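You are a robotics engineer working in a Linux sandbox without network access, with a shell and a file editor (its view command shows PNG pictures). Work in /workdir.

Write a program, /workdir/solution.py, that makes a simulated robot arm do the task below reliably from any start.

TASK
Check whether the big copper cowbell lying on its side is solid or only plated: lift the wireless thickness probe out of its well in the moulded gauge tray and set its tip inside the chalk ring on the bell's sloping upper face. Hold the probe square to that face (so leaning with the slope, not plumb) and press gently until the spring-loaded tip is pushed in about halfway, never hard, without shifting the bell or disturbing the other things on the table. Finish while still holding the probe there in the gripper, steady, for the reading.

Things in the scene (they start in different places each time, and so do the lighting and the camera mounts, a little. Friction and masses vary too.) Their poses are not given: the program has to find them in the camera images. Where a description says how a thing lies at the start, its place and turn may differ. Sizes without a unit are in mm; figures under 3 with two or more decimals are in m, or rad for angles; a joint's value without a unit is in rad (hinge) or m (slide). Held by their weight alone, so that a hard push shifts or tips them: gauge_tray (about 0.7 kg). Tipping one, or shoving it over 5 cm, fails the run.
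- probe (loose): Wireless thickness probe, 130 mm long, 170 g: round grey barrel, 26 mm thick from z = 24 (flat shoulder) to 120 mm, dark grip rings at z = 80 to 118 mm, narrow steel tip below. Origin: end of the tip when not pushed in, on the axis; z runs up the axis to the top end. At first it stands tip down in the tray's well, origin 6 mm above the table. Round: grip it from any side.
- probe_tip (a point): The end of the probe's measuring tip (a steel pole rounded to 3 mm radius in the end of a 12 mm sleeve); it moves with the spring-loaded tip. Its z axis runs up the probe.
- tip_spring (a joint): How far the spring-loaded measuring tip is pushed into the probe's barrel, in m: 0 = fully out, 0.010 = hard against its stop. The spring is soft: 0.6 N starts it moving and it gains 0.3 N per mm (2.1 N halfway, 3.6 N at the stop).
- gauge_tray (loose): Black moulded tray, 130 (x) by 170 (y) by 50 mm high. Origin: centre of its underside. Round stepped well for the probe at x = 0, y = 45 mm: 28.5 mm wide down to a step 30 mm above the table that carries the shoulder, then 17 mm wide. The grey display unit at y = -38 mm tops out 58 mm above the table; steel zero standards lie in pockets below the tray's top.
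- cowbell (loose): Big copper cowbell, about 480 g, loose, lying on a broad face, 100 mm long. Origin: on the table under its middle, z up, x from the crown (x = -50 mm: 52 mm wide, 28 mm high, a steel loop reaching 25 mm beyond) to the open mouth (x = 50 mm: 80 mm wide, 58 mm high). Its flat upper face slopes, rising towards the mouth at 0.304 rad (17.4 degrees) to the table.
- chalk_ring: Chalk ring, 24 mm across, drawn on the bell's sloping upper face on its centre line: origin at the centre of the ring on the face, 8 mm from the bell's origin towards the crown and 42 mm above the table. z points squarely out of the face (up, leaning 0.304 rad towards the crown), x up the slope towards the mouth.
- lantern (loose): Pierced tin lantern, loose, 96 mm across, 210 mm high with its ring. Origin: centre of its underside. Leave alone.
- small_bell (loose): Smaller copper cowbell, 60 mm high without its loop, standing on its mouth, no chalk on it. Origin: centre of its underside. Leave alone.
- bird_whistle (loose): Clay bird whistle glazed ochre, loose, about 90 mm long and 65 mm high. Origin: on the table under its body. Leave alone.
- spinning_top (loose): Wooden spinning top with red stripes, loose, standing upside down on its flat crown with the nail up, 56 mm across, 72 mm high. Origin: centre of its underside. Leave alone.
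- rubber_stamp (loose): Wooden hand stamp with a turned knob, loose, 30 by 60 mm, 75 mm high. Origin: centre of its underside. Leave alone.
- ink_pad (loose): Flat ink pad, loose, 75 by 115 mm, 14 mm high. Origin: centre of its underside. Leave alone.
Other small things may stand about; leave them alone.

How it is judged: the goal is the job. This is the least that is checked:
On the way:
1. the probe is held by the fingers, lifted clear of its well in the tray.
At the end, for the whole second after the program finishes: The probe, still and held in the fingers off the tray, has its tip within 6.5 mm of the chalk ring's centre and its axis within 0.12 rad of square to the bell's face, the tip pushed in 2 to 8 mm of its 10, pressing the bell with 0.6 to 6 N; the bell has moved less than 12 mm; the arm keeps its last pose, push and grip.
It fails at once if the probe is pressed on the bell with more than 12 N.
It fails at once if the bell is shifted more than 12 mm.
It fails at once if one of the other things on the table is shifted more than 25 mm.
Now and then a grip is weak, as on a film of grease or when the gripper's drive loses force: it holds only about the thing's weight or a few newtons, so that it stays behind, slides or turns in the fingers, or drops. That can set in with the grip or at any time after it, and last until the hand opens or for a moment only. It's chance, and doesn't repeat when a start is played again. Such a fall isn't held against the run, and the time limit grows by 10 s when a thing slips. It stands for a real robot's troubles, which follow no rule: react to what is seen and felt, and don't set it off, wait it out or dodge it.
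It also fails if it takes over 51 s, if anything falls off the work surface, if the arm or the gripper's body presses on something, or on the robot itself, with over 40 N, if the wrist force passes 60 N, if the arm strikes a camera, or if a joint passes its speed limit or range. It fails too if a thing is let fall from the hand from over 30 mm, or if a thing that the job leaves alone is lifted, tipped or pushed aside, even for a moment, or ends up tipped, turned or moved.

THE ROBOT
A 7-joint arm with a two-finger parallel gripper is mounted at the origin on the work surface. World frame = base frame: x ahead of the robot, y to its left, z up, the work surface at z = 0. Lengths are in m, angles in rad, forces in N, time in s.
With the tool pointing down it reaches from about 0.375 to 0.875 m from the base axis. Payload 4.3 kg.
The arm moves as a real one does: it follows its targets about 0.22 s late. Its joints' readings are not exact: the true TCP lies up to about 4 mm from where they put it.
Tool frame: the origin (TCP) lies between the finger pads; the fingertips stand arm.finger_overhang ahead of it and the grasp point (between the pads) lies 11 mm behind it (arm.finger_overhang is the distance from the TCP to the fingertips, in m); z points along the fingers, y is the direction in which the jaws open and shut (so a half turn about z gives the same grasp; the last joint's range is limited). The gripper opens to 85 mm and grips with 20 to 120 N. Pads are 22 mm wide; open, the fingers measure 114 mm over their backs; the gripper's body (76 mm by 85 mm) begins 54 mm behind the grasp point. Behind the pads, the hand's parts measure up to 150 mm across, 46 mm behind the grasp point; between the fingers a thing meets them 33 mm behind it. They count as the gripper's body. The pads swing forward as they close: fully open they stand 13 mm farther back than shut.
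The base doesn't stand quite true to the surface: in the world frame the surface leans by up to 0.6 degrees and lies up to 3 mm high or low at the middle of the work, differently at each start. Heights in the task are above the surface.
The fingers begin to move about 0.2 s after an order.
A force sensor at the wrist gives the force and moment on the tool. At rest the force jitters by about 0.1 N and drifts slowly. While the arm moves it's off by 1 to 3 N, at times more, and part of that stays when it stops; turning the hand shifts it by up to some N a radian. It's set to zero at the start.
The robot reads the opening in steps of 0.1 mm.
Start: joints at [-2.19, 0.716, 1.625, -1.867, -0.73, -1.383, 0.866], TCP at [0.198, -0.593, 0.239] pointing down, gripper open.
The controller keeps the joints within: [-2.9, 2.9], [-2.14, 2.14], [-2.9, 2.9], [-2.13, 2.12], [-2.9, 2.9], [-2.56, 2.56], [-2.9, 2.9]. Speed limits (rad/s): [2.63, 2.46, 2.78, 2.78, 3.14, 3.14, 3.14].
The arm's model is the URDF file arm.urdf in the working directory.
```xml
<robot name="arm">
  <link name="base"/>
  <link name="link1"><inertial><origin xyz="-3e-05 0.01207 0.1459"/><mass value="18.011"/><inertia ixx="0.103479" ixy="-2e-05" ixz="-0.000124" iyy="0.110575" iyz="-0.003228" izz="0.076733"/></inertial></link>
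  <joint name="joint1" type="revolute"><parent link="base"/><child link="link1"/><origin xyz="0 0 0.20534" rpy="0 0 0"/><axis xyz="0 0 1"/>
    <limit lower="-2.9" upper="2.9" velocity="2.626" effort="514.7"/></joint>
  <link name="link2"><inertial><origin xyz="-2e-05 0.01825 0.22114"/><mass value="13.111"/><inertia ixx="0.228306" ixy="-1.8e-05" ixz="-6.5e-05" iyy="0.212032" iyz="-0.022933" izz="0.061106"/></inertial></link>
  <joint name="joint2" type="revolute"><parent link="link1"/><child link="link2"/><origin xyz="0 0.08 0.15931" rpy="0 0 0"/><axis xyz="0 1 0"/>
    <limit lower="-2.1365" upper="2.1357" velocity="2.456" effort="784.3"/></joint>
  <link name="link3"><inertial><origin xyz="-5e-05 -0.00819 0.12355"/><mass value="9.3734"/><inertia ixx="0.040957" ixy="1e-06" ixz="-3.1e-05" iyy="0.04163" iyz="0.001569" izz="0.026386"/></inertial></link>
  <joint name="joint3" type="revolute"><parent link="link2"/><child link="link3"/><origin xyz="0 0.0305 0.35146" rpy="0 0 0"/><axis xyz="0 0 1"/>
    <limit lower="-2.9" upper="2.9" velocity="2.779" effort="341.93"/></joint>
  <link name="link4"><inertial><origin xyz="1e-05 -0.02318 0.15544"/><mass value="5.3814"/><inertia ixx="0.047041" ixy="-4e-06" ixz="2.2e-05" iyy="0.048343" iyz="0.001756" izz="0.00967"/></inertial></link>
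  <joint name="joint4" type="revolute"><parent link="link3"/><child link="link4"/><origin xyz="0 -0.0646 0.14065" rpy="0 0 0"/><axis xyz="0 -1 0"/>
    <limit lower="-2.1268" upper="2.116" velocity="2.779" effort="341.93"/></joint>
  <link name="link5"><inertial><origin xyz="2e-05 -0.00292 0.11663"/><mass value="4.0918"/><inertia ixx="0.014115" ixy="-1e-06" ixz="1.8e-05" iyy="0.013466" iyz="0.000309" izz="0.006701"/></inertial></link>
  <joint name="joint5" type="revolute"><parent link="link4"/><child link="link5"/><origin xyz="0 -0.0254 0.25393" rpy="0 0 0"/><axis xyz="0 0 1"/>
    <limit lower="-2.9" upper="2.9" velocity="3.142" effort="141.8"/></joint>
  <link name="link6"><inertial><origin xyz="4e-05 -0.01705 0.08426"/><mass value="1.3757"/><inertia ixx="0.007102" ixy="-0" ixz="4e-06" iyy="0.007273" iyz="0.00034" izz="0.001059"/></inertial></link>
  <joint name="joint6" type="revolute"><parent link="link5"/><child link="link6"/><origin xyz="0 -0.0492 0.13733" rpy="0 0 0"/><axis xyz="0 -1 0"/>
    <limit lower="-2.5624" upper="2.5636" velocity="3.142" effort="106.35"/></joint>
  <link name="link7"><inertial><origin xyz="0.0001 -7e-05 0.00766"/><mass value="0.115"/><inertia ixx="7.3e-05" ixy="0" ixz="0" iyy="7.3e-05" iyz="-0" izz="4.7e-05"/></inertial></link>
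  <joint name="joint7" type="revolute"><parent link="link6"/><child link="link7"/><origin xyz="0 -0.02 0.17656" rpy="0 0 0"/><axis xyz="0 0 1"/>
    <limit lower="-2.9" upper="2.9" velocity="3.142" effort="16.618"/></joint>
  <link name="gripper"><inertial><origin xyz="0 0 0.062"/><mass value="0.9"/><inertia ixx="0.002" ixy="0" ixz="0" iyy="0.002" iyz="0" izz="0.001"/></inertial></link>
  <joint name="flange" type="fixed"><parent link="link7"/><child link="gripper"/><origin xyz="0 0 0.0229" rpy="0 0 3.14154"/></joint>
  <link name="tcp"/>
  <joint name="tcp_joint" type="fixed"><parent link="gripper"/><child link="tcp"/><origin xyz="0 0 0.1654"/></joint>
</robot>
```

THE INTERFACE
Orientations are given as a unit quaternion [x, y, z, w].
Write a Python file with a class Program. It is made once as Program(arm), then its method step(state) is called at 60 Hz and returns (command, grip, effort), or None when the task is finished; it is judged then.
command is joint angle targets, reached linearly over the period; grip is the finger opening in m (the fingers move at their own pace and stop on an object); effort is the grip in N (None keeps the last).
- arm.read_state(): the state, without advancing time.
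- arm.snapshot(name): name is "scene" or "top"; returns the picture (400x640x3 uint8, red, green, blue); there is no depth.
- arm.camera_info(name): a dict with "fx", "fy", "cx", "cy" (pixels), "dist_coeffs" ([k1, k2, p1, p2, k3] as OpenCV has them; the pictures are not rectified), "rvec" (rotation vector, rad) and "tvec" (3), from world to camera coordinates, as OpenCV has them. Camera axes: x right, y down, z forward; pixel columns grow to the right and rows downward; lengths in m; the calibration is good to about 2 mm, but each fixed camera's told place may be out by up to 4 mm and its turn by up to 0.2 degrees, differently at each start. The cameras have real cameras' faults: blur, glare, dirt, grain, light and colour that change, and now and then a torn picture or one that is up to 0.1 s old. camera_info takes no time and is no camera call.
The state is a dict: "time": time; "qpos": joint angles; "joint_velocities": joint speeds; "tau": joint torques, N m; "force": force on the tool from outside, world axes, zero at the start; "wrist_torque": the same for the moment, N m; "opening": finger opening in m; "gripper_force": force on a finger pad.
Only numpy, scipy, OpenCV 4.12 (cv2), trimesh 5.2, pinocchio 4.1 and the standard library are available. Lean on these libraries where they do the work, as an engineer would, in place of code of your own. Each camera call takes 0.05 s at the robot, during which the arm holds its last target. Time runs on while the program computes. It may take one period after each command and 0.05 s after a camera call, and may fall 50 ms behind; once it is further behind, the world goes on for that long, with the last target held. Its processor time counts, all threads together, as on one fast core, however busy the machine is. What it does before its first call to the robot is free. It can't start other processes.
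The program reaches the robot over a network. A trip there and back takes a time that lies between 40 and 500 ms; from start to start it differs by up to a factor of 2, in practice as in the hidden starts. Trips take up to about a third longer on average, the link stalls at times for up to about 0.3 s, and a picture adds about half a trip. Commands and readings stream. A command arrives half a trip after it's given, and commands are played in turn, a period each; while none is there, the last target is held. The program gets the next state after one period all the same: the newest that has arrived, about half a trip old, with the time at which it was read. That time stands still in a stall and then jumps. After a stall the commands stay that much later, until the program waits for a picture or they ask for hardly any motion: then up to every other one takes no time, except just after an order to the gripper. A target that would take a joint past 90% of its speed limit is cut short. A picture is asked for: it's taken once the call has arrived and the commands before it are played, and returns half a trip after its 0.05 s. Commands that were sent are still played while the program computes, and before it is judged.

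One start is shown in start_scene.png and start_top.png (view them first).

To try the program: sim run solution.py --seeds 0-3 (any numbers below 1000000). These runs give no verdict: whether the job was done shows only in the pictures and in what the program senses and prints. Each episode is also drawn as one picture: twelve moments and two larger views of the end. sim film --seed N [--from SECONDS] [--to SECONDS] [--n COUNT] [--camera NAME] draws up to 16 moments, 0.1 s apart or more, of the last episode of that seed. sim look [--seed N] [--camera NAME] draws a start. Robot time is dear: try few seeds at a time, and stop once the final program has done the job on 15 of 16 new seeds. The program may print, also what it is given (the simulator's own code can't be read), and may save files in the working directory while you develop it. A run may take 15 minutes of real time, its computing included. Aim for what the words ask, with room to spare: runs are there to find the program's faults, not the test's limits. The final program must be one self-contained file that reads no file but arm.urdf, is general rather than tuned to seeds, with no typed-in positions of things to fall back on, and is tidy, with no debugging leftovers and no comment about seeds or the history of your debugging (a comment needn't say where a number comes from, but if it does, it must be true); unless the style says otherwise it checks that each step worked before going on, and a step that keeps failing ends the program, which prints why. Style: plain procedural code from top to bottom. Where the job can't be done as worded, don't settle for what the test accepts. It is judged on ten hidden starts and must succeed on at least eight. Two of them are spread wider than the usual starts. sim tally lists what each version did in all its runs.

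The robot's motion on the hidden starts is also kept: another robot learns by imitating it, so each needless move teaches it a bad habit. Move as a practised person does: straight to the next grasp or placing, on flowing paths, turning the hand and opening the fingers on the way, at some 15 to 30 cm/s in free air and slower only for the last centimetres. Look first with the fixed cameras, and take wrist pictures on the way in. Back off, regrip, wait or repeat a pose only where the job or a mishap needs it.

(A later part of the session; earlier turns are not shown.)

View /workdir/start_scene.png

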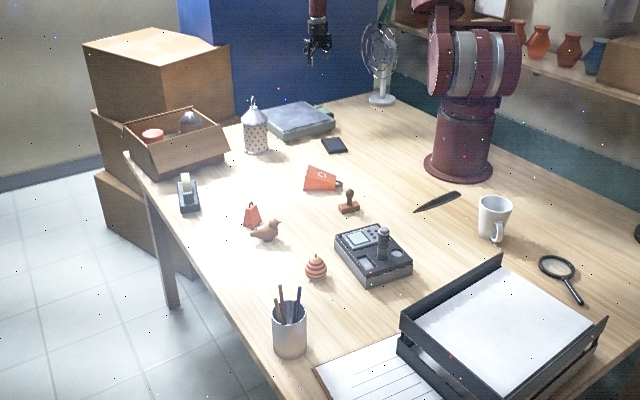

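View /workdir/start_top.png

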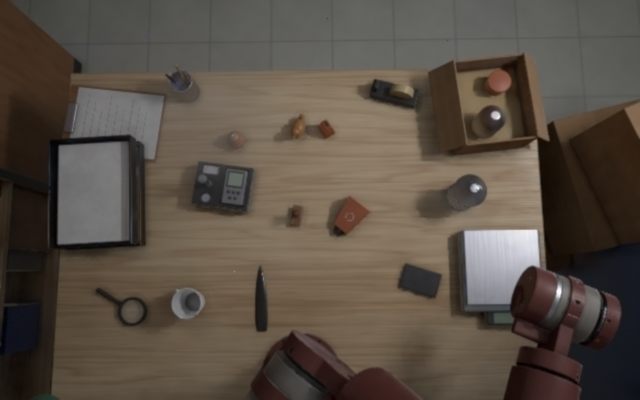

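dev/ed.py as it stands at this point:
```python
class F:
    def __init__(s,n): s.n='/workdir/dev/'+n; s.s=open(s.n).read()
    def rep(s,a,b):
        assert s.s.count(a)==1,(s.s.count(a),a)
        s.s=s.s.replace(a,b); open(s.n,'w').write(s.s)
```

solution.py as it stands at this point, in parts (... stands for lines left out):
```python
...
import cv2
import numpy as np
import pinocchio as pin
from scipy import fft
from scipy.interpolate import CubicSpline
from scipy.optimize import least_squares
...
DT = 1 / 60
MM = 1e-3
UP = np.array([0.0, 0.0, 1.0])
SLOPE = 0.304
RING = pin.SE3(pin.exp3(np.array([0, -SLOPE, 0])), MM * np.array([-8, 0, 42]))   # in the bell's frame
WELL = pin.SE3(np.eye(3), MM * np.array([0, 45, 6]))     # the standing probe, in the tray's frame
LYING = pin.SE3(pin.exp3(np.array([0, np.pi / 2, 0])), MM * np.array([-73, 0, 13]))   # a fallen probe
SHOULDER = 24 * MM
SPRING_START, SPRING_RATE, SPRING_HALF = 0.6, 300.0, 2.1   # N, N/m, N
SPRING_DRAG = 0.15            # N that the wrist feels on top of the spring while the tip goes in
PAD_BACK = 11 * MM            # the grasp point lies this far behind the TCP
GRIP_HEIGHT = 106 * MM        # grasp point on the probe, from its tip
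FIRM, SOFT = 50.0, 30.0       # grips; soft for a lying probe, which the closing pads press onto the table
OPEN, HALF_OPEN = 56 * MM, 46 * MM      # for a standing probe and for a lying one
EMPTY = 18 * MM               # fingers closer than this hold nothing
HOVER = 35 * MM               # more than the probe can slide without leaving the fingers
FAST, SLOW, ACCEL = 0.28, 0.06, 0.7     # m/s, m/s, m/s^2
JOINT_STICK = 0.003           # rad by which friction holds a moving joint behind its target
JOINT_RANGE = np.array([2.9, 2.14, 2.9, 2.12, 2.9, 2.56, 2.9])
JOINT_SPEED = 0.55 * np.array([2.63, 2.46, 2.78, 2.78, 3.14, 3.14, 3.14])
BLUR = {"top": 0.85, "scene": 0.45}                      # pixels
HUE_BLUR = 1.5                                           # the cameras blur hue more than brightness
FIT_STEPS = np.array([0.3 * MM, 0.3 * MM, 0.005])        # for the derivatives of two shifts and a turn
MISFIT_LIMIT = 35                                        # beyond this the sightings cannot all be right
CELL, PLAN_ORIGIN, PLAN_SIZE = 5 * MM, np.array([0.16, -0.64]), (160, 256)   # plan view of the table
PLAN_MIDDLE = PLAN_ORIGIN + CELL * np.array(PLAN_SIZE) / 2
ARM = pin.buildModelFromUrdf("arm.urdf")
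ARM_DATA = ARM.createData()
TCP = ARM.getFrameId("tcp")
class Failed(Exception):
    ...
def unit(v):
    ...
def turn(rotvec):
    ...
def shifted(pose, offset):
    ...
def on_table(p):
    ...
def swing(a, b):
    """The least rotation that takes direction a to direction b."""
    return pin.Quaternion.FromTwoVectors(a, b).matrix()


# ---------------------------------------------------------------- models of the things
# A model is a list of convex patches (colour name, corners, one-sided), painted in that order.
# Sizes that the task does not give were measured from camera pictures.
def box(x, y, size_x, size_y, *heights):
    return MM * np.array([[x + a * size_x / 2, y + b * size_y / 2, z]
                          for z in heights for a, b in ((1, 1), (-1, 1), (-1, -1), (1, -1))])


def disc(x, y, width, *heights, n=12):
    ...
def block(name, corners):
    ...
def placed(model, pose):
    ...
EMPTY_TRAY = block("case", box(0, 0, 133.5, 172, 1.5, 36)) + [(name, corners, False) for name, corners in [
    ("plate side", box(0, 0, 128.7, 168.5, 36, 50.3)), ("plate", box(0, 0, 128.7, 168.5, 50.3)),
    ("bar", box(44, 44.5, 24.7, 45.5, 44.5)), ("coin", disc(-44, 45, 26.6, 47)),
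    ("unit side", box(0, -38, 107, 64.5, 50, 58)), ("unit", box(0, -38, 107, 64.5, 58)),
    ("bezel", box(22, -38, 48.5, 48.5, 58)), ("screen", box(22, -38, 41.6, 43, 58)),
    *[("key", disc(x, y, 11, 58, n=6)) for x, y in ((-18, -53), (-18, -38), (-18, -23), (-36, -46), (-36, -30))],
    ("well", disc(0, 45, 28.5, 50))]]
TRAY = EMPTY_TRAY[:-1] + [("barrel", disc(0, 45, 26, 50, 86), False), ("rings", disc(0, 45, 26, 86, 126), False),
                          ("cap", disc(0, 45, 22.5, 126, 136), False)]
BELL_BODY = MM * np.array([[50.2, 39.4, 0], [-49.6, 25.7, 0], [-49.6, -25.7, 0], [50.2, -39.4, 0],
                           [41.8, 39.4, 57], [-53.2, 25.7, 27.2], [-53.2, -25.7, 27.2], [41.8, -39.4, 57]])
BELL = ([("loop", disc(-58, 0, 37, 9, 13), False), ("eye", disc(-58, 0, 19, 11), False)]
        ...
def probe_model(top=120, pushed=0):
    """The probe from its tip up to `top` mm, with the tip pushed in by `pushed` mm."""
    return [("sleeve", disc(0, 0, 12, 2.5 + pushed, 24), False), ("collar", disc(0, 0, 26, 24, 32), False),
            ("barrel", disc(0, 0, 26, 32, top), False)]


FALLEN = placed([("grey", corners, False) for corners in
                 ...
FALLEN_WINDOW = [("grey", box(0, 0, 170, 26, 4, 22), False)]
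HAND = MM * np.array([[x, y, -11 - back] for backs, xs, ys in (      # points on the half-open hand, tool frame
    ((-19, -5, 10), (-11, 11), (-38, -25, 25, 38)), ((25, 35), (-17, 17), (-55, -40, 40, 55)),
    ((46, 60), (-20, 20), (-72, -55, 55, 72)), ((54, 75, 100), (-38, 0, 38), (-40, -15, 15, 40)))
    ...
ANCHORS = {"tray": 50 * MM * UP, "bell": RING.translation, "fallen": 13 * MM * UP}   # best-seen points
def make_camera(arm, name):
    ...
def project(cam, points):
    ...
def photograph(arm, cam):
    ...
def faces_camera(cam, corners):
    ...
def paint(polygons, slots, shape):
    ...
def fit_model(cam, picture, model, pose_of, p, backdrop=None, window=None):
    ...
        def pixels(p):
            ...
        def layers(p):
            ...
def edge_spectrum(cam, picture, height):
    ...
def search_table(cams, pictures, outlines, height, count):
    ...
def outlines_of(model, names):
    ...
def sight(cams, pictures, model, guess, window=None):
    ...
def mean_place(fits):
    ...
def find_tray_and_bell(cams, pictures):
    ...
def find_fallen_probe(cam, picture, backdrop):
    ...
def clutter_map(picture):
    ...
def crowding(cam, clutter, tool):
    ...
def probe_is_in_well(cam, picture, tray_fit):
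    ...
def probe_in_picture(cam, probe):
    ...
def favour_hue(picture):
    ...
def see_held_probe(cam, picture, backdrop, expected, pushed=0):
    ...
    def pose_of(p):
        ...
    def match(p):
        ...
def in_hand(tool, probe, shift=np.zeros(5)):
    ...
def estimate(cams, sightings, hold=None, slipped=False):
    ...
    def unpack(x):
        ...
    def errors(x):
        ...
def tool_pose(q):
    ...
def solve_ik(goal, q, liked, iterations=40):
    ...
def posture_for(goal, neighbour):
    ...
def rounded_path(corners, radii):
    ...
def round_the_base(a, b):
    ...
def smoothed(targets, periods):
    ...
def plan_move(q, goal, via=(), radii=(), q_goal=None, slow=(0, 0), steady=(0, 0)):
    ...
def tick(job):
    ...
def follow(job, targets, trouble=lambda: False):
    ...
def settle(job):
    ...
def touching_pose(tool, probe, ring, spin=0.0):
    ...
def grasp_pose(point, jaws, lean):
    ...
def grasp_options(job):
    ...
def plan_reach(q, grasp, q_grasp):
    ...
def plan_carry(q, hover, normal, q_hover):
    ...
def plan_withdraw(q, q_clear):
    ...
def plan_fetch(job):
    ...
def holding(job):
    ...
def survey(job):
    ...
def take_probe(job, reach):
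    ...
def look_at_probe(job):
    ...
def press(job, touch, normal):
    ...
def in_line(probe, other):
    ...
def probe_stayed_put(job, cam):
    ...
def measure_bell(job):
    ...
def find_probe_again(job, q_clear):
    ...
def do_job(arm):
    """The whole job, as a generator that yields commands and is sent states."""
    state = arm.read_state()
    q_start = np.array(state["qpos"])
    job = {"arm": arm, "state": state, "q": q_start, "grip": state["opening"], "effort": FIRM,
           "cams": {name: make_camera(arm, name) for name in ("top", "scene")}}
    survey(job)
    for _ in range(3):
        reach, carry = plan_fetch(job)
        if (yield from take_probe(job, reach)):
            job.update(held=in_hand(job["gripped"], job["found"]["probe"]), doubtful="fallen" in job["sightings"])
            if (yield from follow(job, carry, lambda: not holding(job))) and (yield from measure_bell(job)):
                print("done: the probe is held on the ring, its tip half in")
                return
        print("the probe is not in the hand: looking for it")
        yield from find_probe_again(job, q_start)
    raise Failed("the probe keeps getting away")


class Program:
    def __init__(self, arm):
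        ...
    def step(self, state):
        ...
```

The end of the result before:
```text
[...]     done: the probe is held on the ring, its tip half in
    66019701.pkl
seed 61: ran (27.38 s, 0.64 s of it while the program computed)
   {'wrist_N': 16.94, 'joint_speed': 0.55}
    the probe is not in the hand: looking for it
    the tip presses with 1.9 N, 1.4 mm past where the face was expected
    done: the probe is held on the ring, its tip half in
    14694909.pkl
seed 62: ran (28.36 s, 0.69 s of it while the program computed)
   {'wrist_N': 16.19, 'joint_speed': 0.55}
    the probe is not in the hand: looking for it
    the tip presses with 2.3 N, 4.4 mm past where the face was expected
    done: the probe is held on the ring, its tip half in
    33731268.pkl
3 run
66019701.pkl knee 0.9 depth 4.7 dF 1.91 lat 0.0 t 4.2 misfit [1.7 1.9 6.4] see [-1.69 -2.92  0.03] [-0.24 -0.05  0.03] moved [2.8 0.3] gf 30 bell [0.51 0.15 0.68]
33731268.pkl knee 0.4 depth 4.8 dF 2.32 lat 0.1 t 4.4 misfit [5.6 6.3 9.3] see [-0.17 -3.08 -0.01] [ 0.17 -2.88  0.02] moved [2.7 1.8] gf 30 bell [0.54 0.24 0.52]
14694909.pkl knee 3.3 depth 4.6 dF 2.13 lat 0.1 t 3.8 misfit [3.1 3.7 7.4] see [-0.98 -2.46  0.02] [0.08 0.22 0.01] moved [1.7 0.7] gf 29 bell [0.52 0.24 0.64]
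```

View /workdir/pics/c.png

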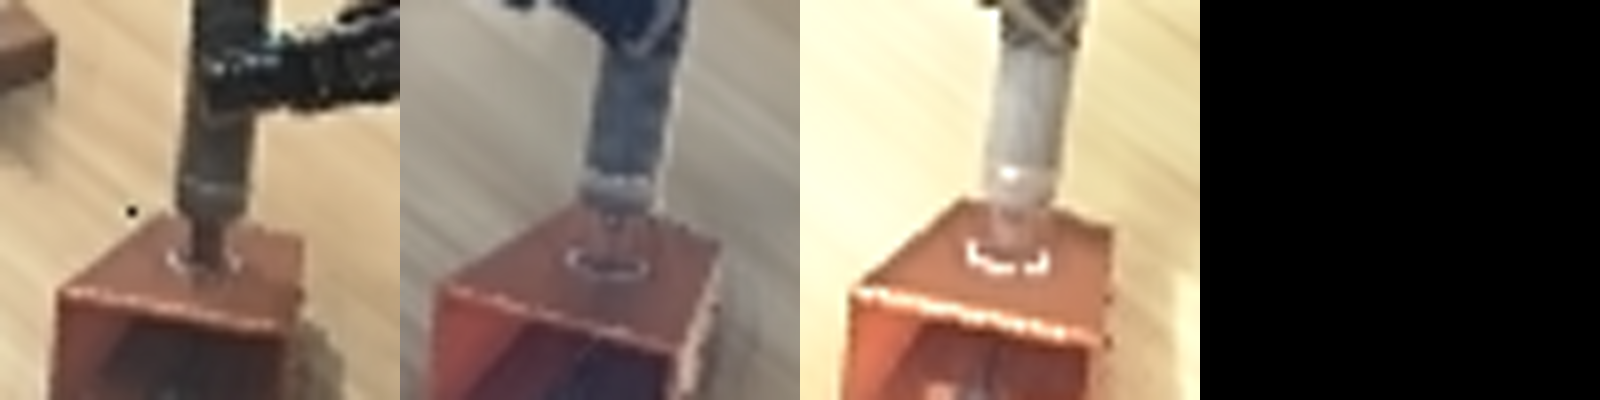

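```bash
cd /workdir/dev; python - <<'E'
from ed import F
a=F('part1.py');c=F('part3.py')
a.rep('2.5 + pushed, 24), False), ("collar", disc(0, 0, 26, 24, 32)','3.5 + pushed, 25), False), ("collar", disc(0, 0, 26, 25, 32)')
a.rep('# Sizes that the task does not give were measured from camera pictures.','# Sizes are as the things show in pictures, so some differ by a millimetre or two from the true ones.')
c.rep('''                print("done: the probe is held on the ring, its tip half in")''','''                print("done: holding the probe on the ring at", job["found"]["ring"].translation.round(3))''')
E
cat part1.py part2.py part3.py > ../solution.py; cd ..; awk 'length>120' solution.py; grep -n -i -e seed -e debug solution.py; sim run solution.py --seeds 1000-1015 | sed 's/peaks (.*limit)://' | grep -v printed: | tee dev/final.txt | grep -v drawn
```

```text
seed 1000: ran (12.25 s, 0.36 s of it while the program computed)
   {'wrist_N': 16.38, 'joint_speed': 0.55}
    the tip presses with 2.0 N, 6.2 mm past where the face was expected
    done: holding the probe on the ring at [0.527 0.221 0.042]
seed 1001: ran (14.03 s, 0.28 s of it while the program computed)
   {'wrist_N': 20.08, 'joint_speed': 0.52}
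    the tip presses with 2.0 N, 5.4 mm past where the face was expected
    done: holding the probe on the ring at [ 0.472 -0.241  0.041]
seed 1002: ran (11.75 s, 0.25 s of it while the program computed)
   {'wrist_N': 19.26, 'joint_speed': 0.52}
    the tip presses with 2.3 N, 5.6 mm past where the face was expected
    done: holding the probe on the ring at [0.508 0.197 0.042]
seed 1003: ran (13.09 s, 0.31 s of it while the program computed)
   {'wrist_N': 22.75, 'joint_speed': 0.51}
    the tip presses with 2.0 N, 5.7 mm past where the face was expected
    done: holding the probe on the ring at [ 0.551 -0.181  0.043]
seed 1004: ran (13.92 s, 0.33 s of it while the program computed)
   {'wrist_N': 21.45, 'joint_speed': 0.51}
    the tip presses with 1.8 N, 6.4 mm past where the face was expected
    done: holding the probe on the ring at [ 0.544 -0.159  0.042]
seed 1005: ran (13.72 s, 0.27 s of it while the program computed)
   {'wrist_N': 20.47, 'joint_speed': 0.52}
    the tip presses with 2.0 N, 6.8 mm past where the face was expected
    done: holding the probe on the ring at [ 0.56  -0.157  0.041]
seed 1006: ran (12.6 s, 0.38 s of it while the program computed)
   {'wrist_N': 15.67, 'joint_speed': 0.48}
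    the tip presses with 2.1 N, 3.3 mm past where the face was expected
    done: holding the probe on the ring at [0.499 0.224 0.042]
seed 1007: ran (11.99 s, 0.26 s of it while the program computed)
   {'wrist_N': 16.75, 'joint_speed': 0.5}
    the tip presses with 2.0 N, 4.5 mm past where the face was expected
    done: holding the probe on the ring at [0.468 0.25  0.04 ]
seed 1008: ran (12.19 s, 0.26 s of it while the program computed)
   {'wrist_N': 21.48, 'joint_speed': 0.55}
    the tip presses with 2.0 N, 3.8 mm past where the face was expected
    done: holding the probe on the ring at [0.483 0.253 0.044]
seed 1009: ran (14.85 s, 0.29 s of it while the program computed)
   {'wrist_N': 18.05, 'joint_speed': 0.5}
    the tip presses with 2.0 N, 5.3 mm past where the face was expected
    done: holding the probe on the ring at [ 0.559 -0.198  0.041]
seed 1010: ran (12.22 s, 0.23 s of it while the program computed)
   {'wrist_N': 15.24, 'joint_speed': 0.49}
    the tip presses with 1.9 N, 4.0 mm past where the face was expected
    done: holding the probe on the ring at [0.47  0.213 0.042]
seed 1011: ran (11.66 s, 0.21 s of it while the program computed)
   {'wrist_N': 14.34, 'joint_speed': 0.55}
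    the tip presses with 2.0 N, 3.6 mm past where the face was expected
    done: holding the probe on the ring at [0.503 0.213 0.043]
seed 1012: ran (13.51 s, 0.4 s of it while the program computed)
   {'wrist_N': 18.08, 'joint_speed': 0.52}
    the tip presses with 2.1 N, 3.4 mm past where the face was expected
    done: holding the probe on the ring at [ 0.524 -0.185  0.044]
seed 1013: ran (14.11 s, 0.22 s of it while the program computed)
   {'wrist_N': 11.99, 'joint_speed': 0.49}
    the tip presses with 2.1 N, 5.3 mm past where the face was expected
    done: holding the probe on the ring at [ 0.547 -0.242  0.042]
seed 1014: ran (12.36 s, 0.28 s of it while the program computed)
   {'wrist_N': 22.23, 'joint_speed': 0.54}
    the tip presses with 2.1 N, 5.6 mm past where the face was expected
    done: holding the probe on the ring at [0.516 0.221 0.042]
seed 1015: ran (11.73 s, 0.29 s of it while the program computed)
   {'wrist_N': 20.87, 'joint_speed': 0.55}
    the tip presses with 1.9 N, 4.5 mm past where the face was expected
    done: holding the probe on the ring at [0.502 0.221 0.043]
16 run
```

```bash
cd /workdir/dev; cat > t17.py <<'E'
exec(open('t12.py').read().split('_s=sight')[0]);import re
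T=open('dev/final.txt').read();R=[np.array(x.split(),float) for x in re.findall(r'ring at \[(.*)\]',T)];C=[]
cam=make_camera(A(load()[2]),'scene')
for s,r in zip(range(1000,1016),R):
    im=cv2.imread(glob.glob('pics/film_*_%d.png'%s)[0])[675:,600:,::-1];u,v=project(cam,r)*[600/640*1.0,450/400]
    k=450/400;u,v=(project(cam,r)-[320,200])*k+[300,225];u,v=int(u),int(v)
    x=cv2.resize(im[v-45:v+35,u-40:u+40],None,fx=5.5,fy=5.5,interpolation=cv2.INTER_CUBIC);cv2.putText(x,str(s),(5,20),0,.7,(0,255,0),2);C.append(x)
save('c',grid(C,4))
E
python t17.py; cd ..; cp pics/film_*_1004.png pics/a.png; sim tally
```

View /workdir/pics/c.png

View /workdir/pics/a.png

```text
versions 1-1: 12 runs
version 2, try.py: 4 runs, on seeds 0-3; peak wrist force 19 N, highest fall 0 mm, largest shift of a thing to be left alone 0 mm
version 3, try.py: 6 runs, on seeds 0-5; peak wrist force 16 N, highest fall 0 mm, largest shift of a thing to be left alone 0 mm
version 4, try.py: 12 runs, on seeds 20-31; peak wrist force 20 N, highest fall 0 mm, largest shift of a thing to be left alone 0 mm
version 5, try.py: 2 runs, on seeds 40-41; peak wrist force 18 N, highest fall 0 mm, largest shift of a thing to be left alone 0 mm
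version 6, try.py: 4 runs, on seeds 42-45; peak wrist force 39 N, highest fall 90 mm, largest shift of a thing to be left alone 56 mm
version 7, try.py: 8 runs, on seeds 42-49; peak wrist force 24 N, highest fall 104 mm, largest shift of a thing to be left alone 136 mm
version 8, try.py: 4 runs, on seeds 42-45; peak wrist force 66 N, highest fall 94 mm, largest shift of a thing to be left alone 8 mm
version 9, try.py: 4 runs, on seeds 50-53; peak wrist force 21 N, highest fall 0 mm, largest shift of a thing to be left alone 0 mm
version 10, try.py: 4 runs, on seeds 60-63; peak wrist force 26 N, highest fall 104 mm, largest shift of a thing to be left alone 3 mm
version 11, try.py: 1 runs, on seeds 64; peak wrist force 27 N, highest fall 0 mm, largest shift of a thing to be left alone 0 mm
version 12, try.py: 3 runs, on seeds 60-62; peak wrist force 18 N, highest fall 108 mm, largest shift of a thing to be left alone 10 mm
version 13, solution.py as it stands: 16 runs, on seeds 1000-1015; peak wrist force 23 N, highest fall 0 mm, largest shift of a thing to be left alone 0 mm
```

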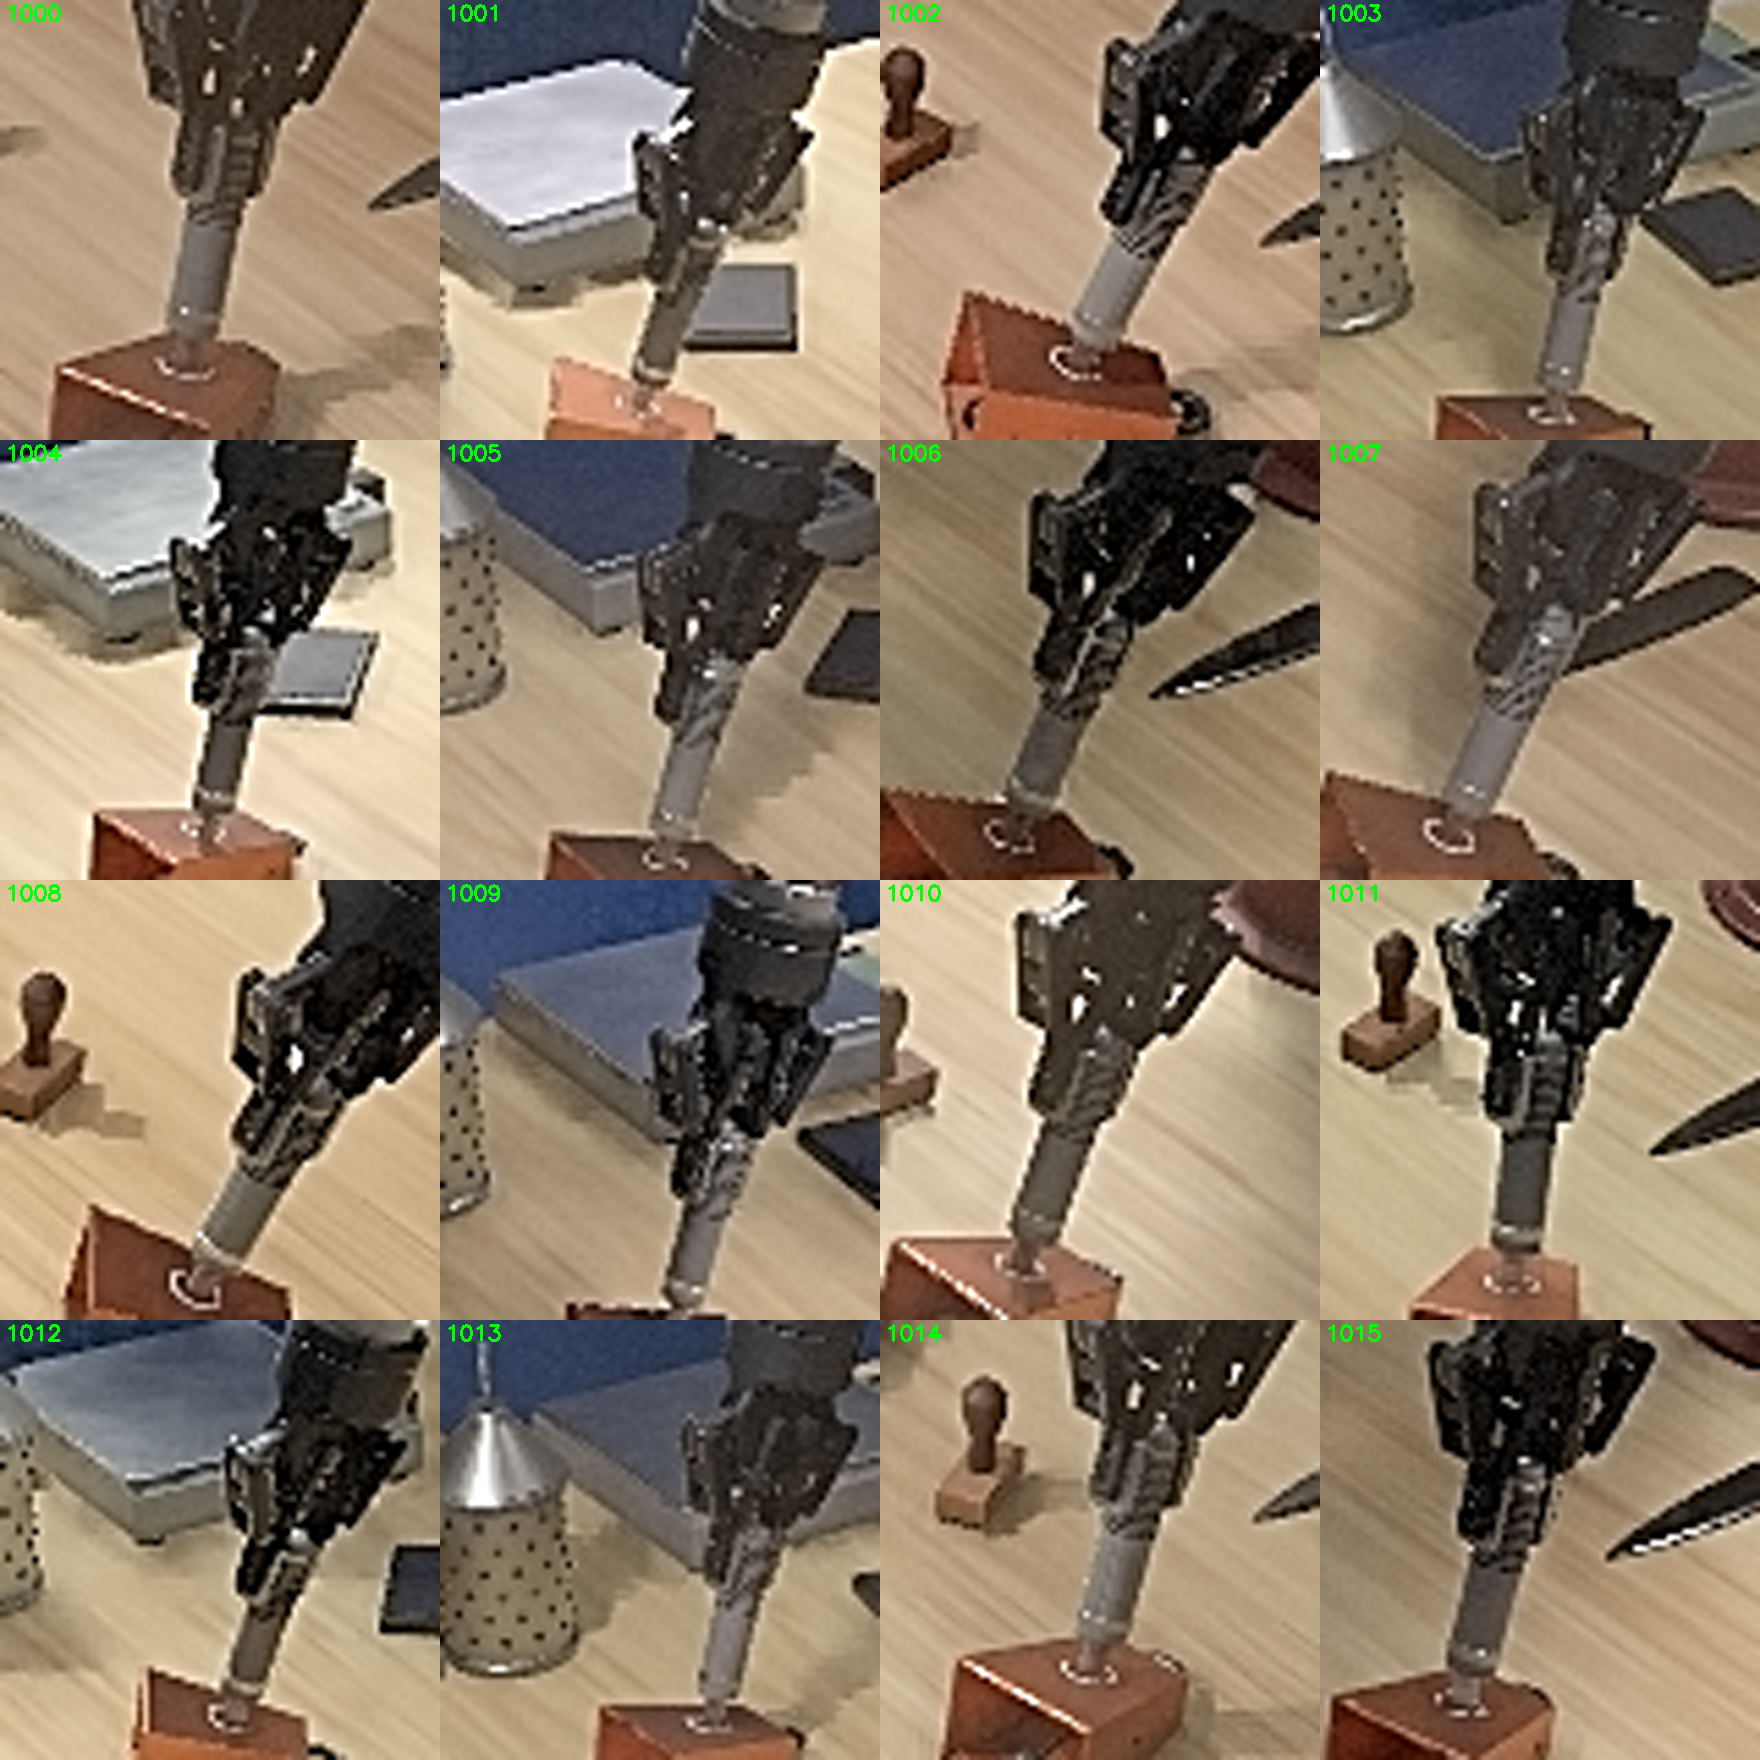

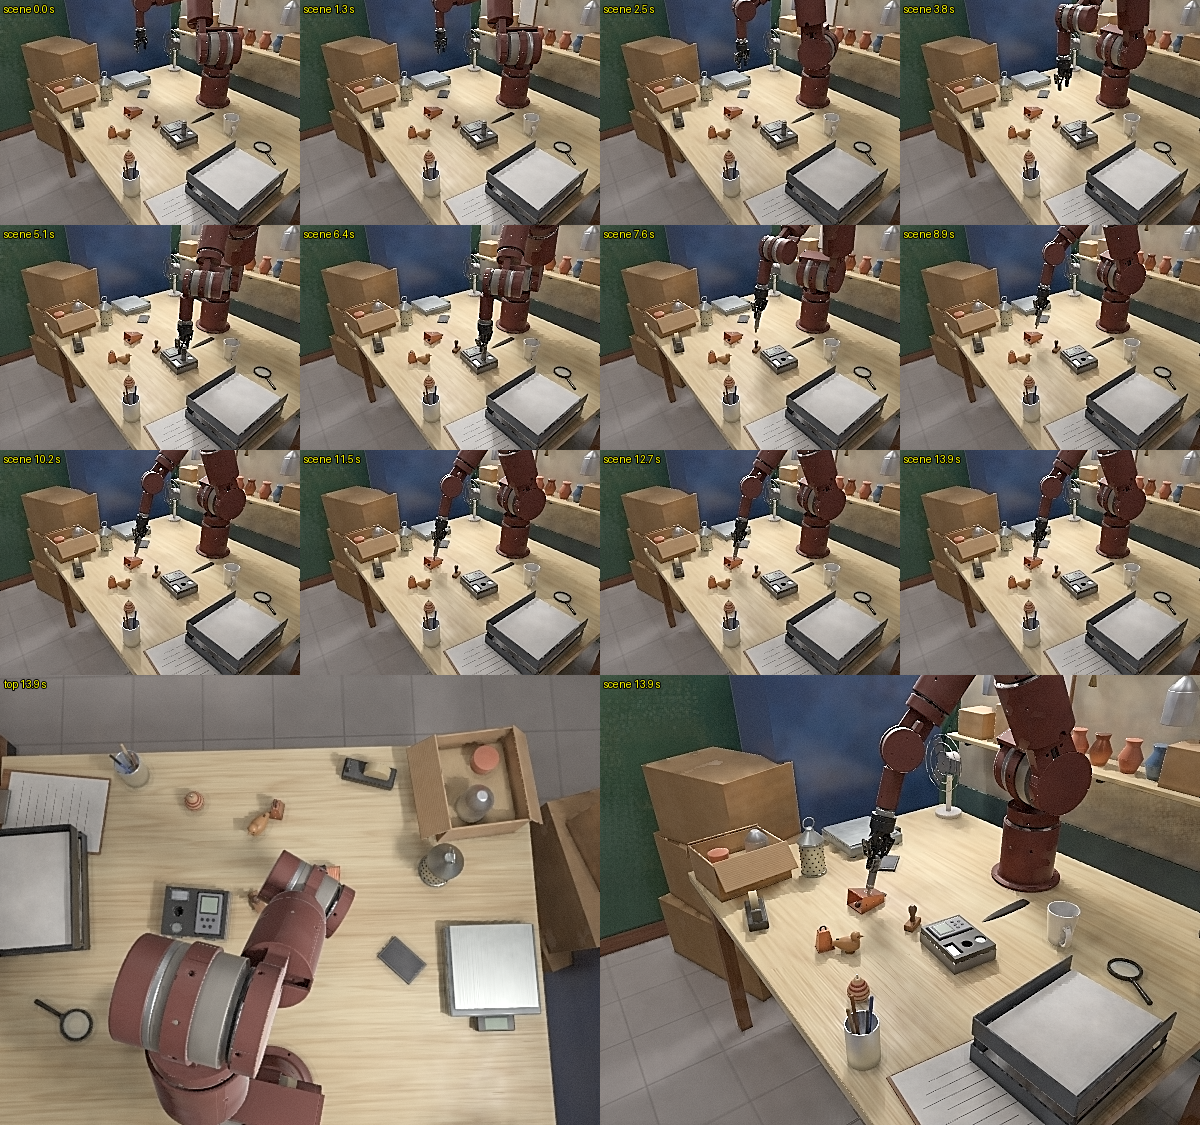

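```bash
cd /workdir/dev; cat > t18.py <<'E'
exec(open('t12.py').read().split('_s=sight')[0])
im=cv2.imread(glob.glob('pics/film_*_1009.png')[0])[675:,600:,::-1];save('c',cv2.resize(im[150:270,200:330],None,fx=6,fy=6,interpolation=cv2.INTER_CUBIC))
def drive(g,st):
    try:
        c=next(g)
        while 1: c=g.send(st(c))
    except StopIteration as e: return e.value
# replay of the slid-and-turned runs through the final look_at_probe
for L in load('s4'):
    if not any(e['slipped'] for e in L['est']): continue
    cams={k:make_camera(A(L),k) for k in('top','scene')};B={n:p.astype(np.float32) for n,_,p in L['pics'][:2]};S=find_tray_and_bell(cams,B);f=estimate(cams,S)
    job=dict(q=L['st'][0]['qpos'],cams=cams,sightings=S,found=f,backdrops=B,effort=50,grip=0,doubtful=False);g=tool_pose(plan_fetch(job)[0][-1]);st=L['st'][L['pics'][2][1]+1]
    job.update(gripped=g,held=in_hand(g,f['probe']),state=st,q=st['qpos'],arm=type('R',(),dict(snapshot=lambda s,n:L['pics'][2][2],read_state=lambda s:st))())
    h=job['held'];drive(look_at_probe(job),lambda c:{**st,'joint_velocities':np.zeros(7)});r=h.actInv(job['held']);print(pin.log3(r.rotation),r.translation*1e3)
# a gripper whose first grip has no force
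s=dict(time=0,opening=.056,gripper_force=0,force=np.zeros(3),qpos=st['qpos'],weak=True,shut=False)
def sim(c):
    s['time']+=DT;s['opening']=max(.0247,s['opening']+np.clip(c[1]-s['opening'],-.002,.002));s['shut']|=s['opening']<.025
    if s['shut'] and s['opening']>.03: s['weak']=False
    s['gripper_force']=(3 if s['weak'] else 49)*(s['opening']<.025);return dict(s)
job['state']=dict(s);print(drive(take_probe(job,np.array([st['qpos']]*3)),sim),s['time'])
E
OMP_NUM_THREADS=1 python t18.py; cd ..; rm -f try.py; cat dev/part[123].py | cmp - solution.py && echo same
```

View /workdir/pics/c.png

```text
the probe has moved in the fingers
[-0.   0.2  0. ] [-22.93  -0.09  -1.15]
the probe has moved in the fingers
[-0.    0.15  0.  ] [-19.25  -0.14  -4.68]
the probe has moved in the fingers
[-0.    0.15 -0.  ] [-17.36  -0.08 -15.55]
the probe has moved in the fingers
[-0.   0.2  0. ] [-26.95  -0.17 -25.15]
the grip is weak: gripping again
True 0.7833333333333341
same
```

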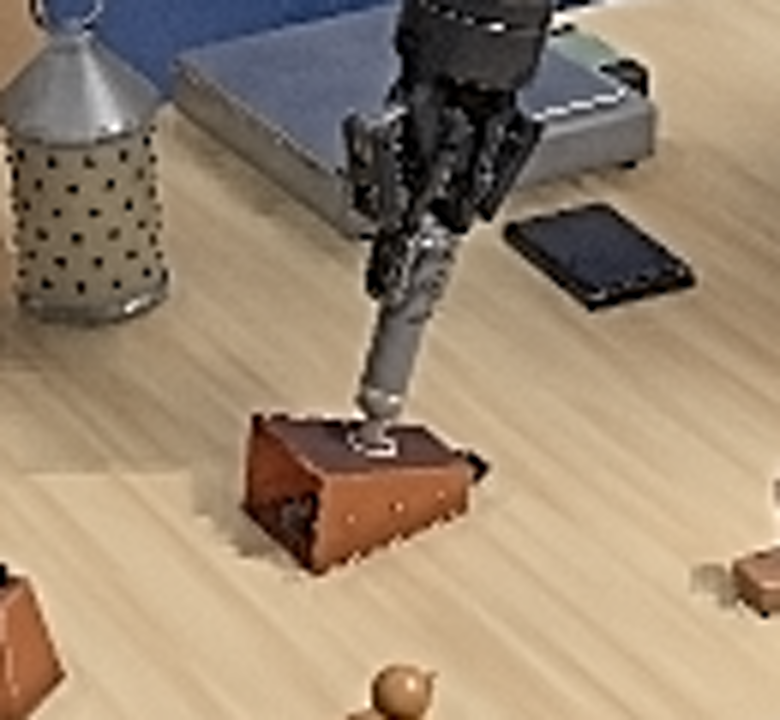

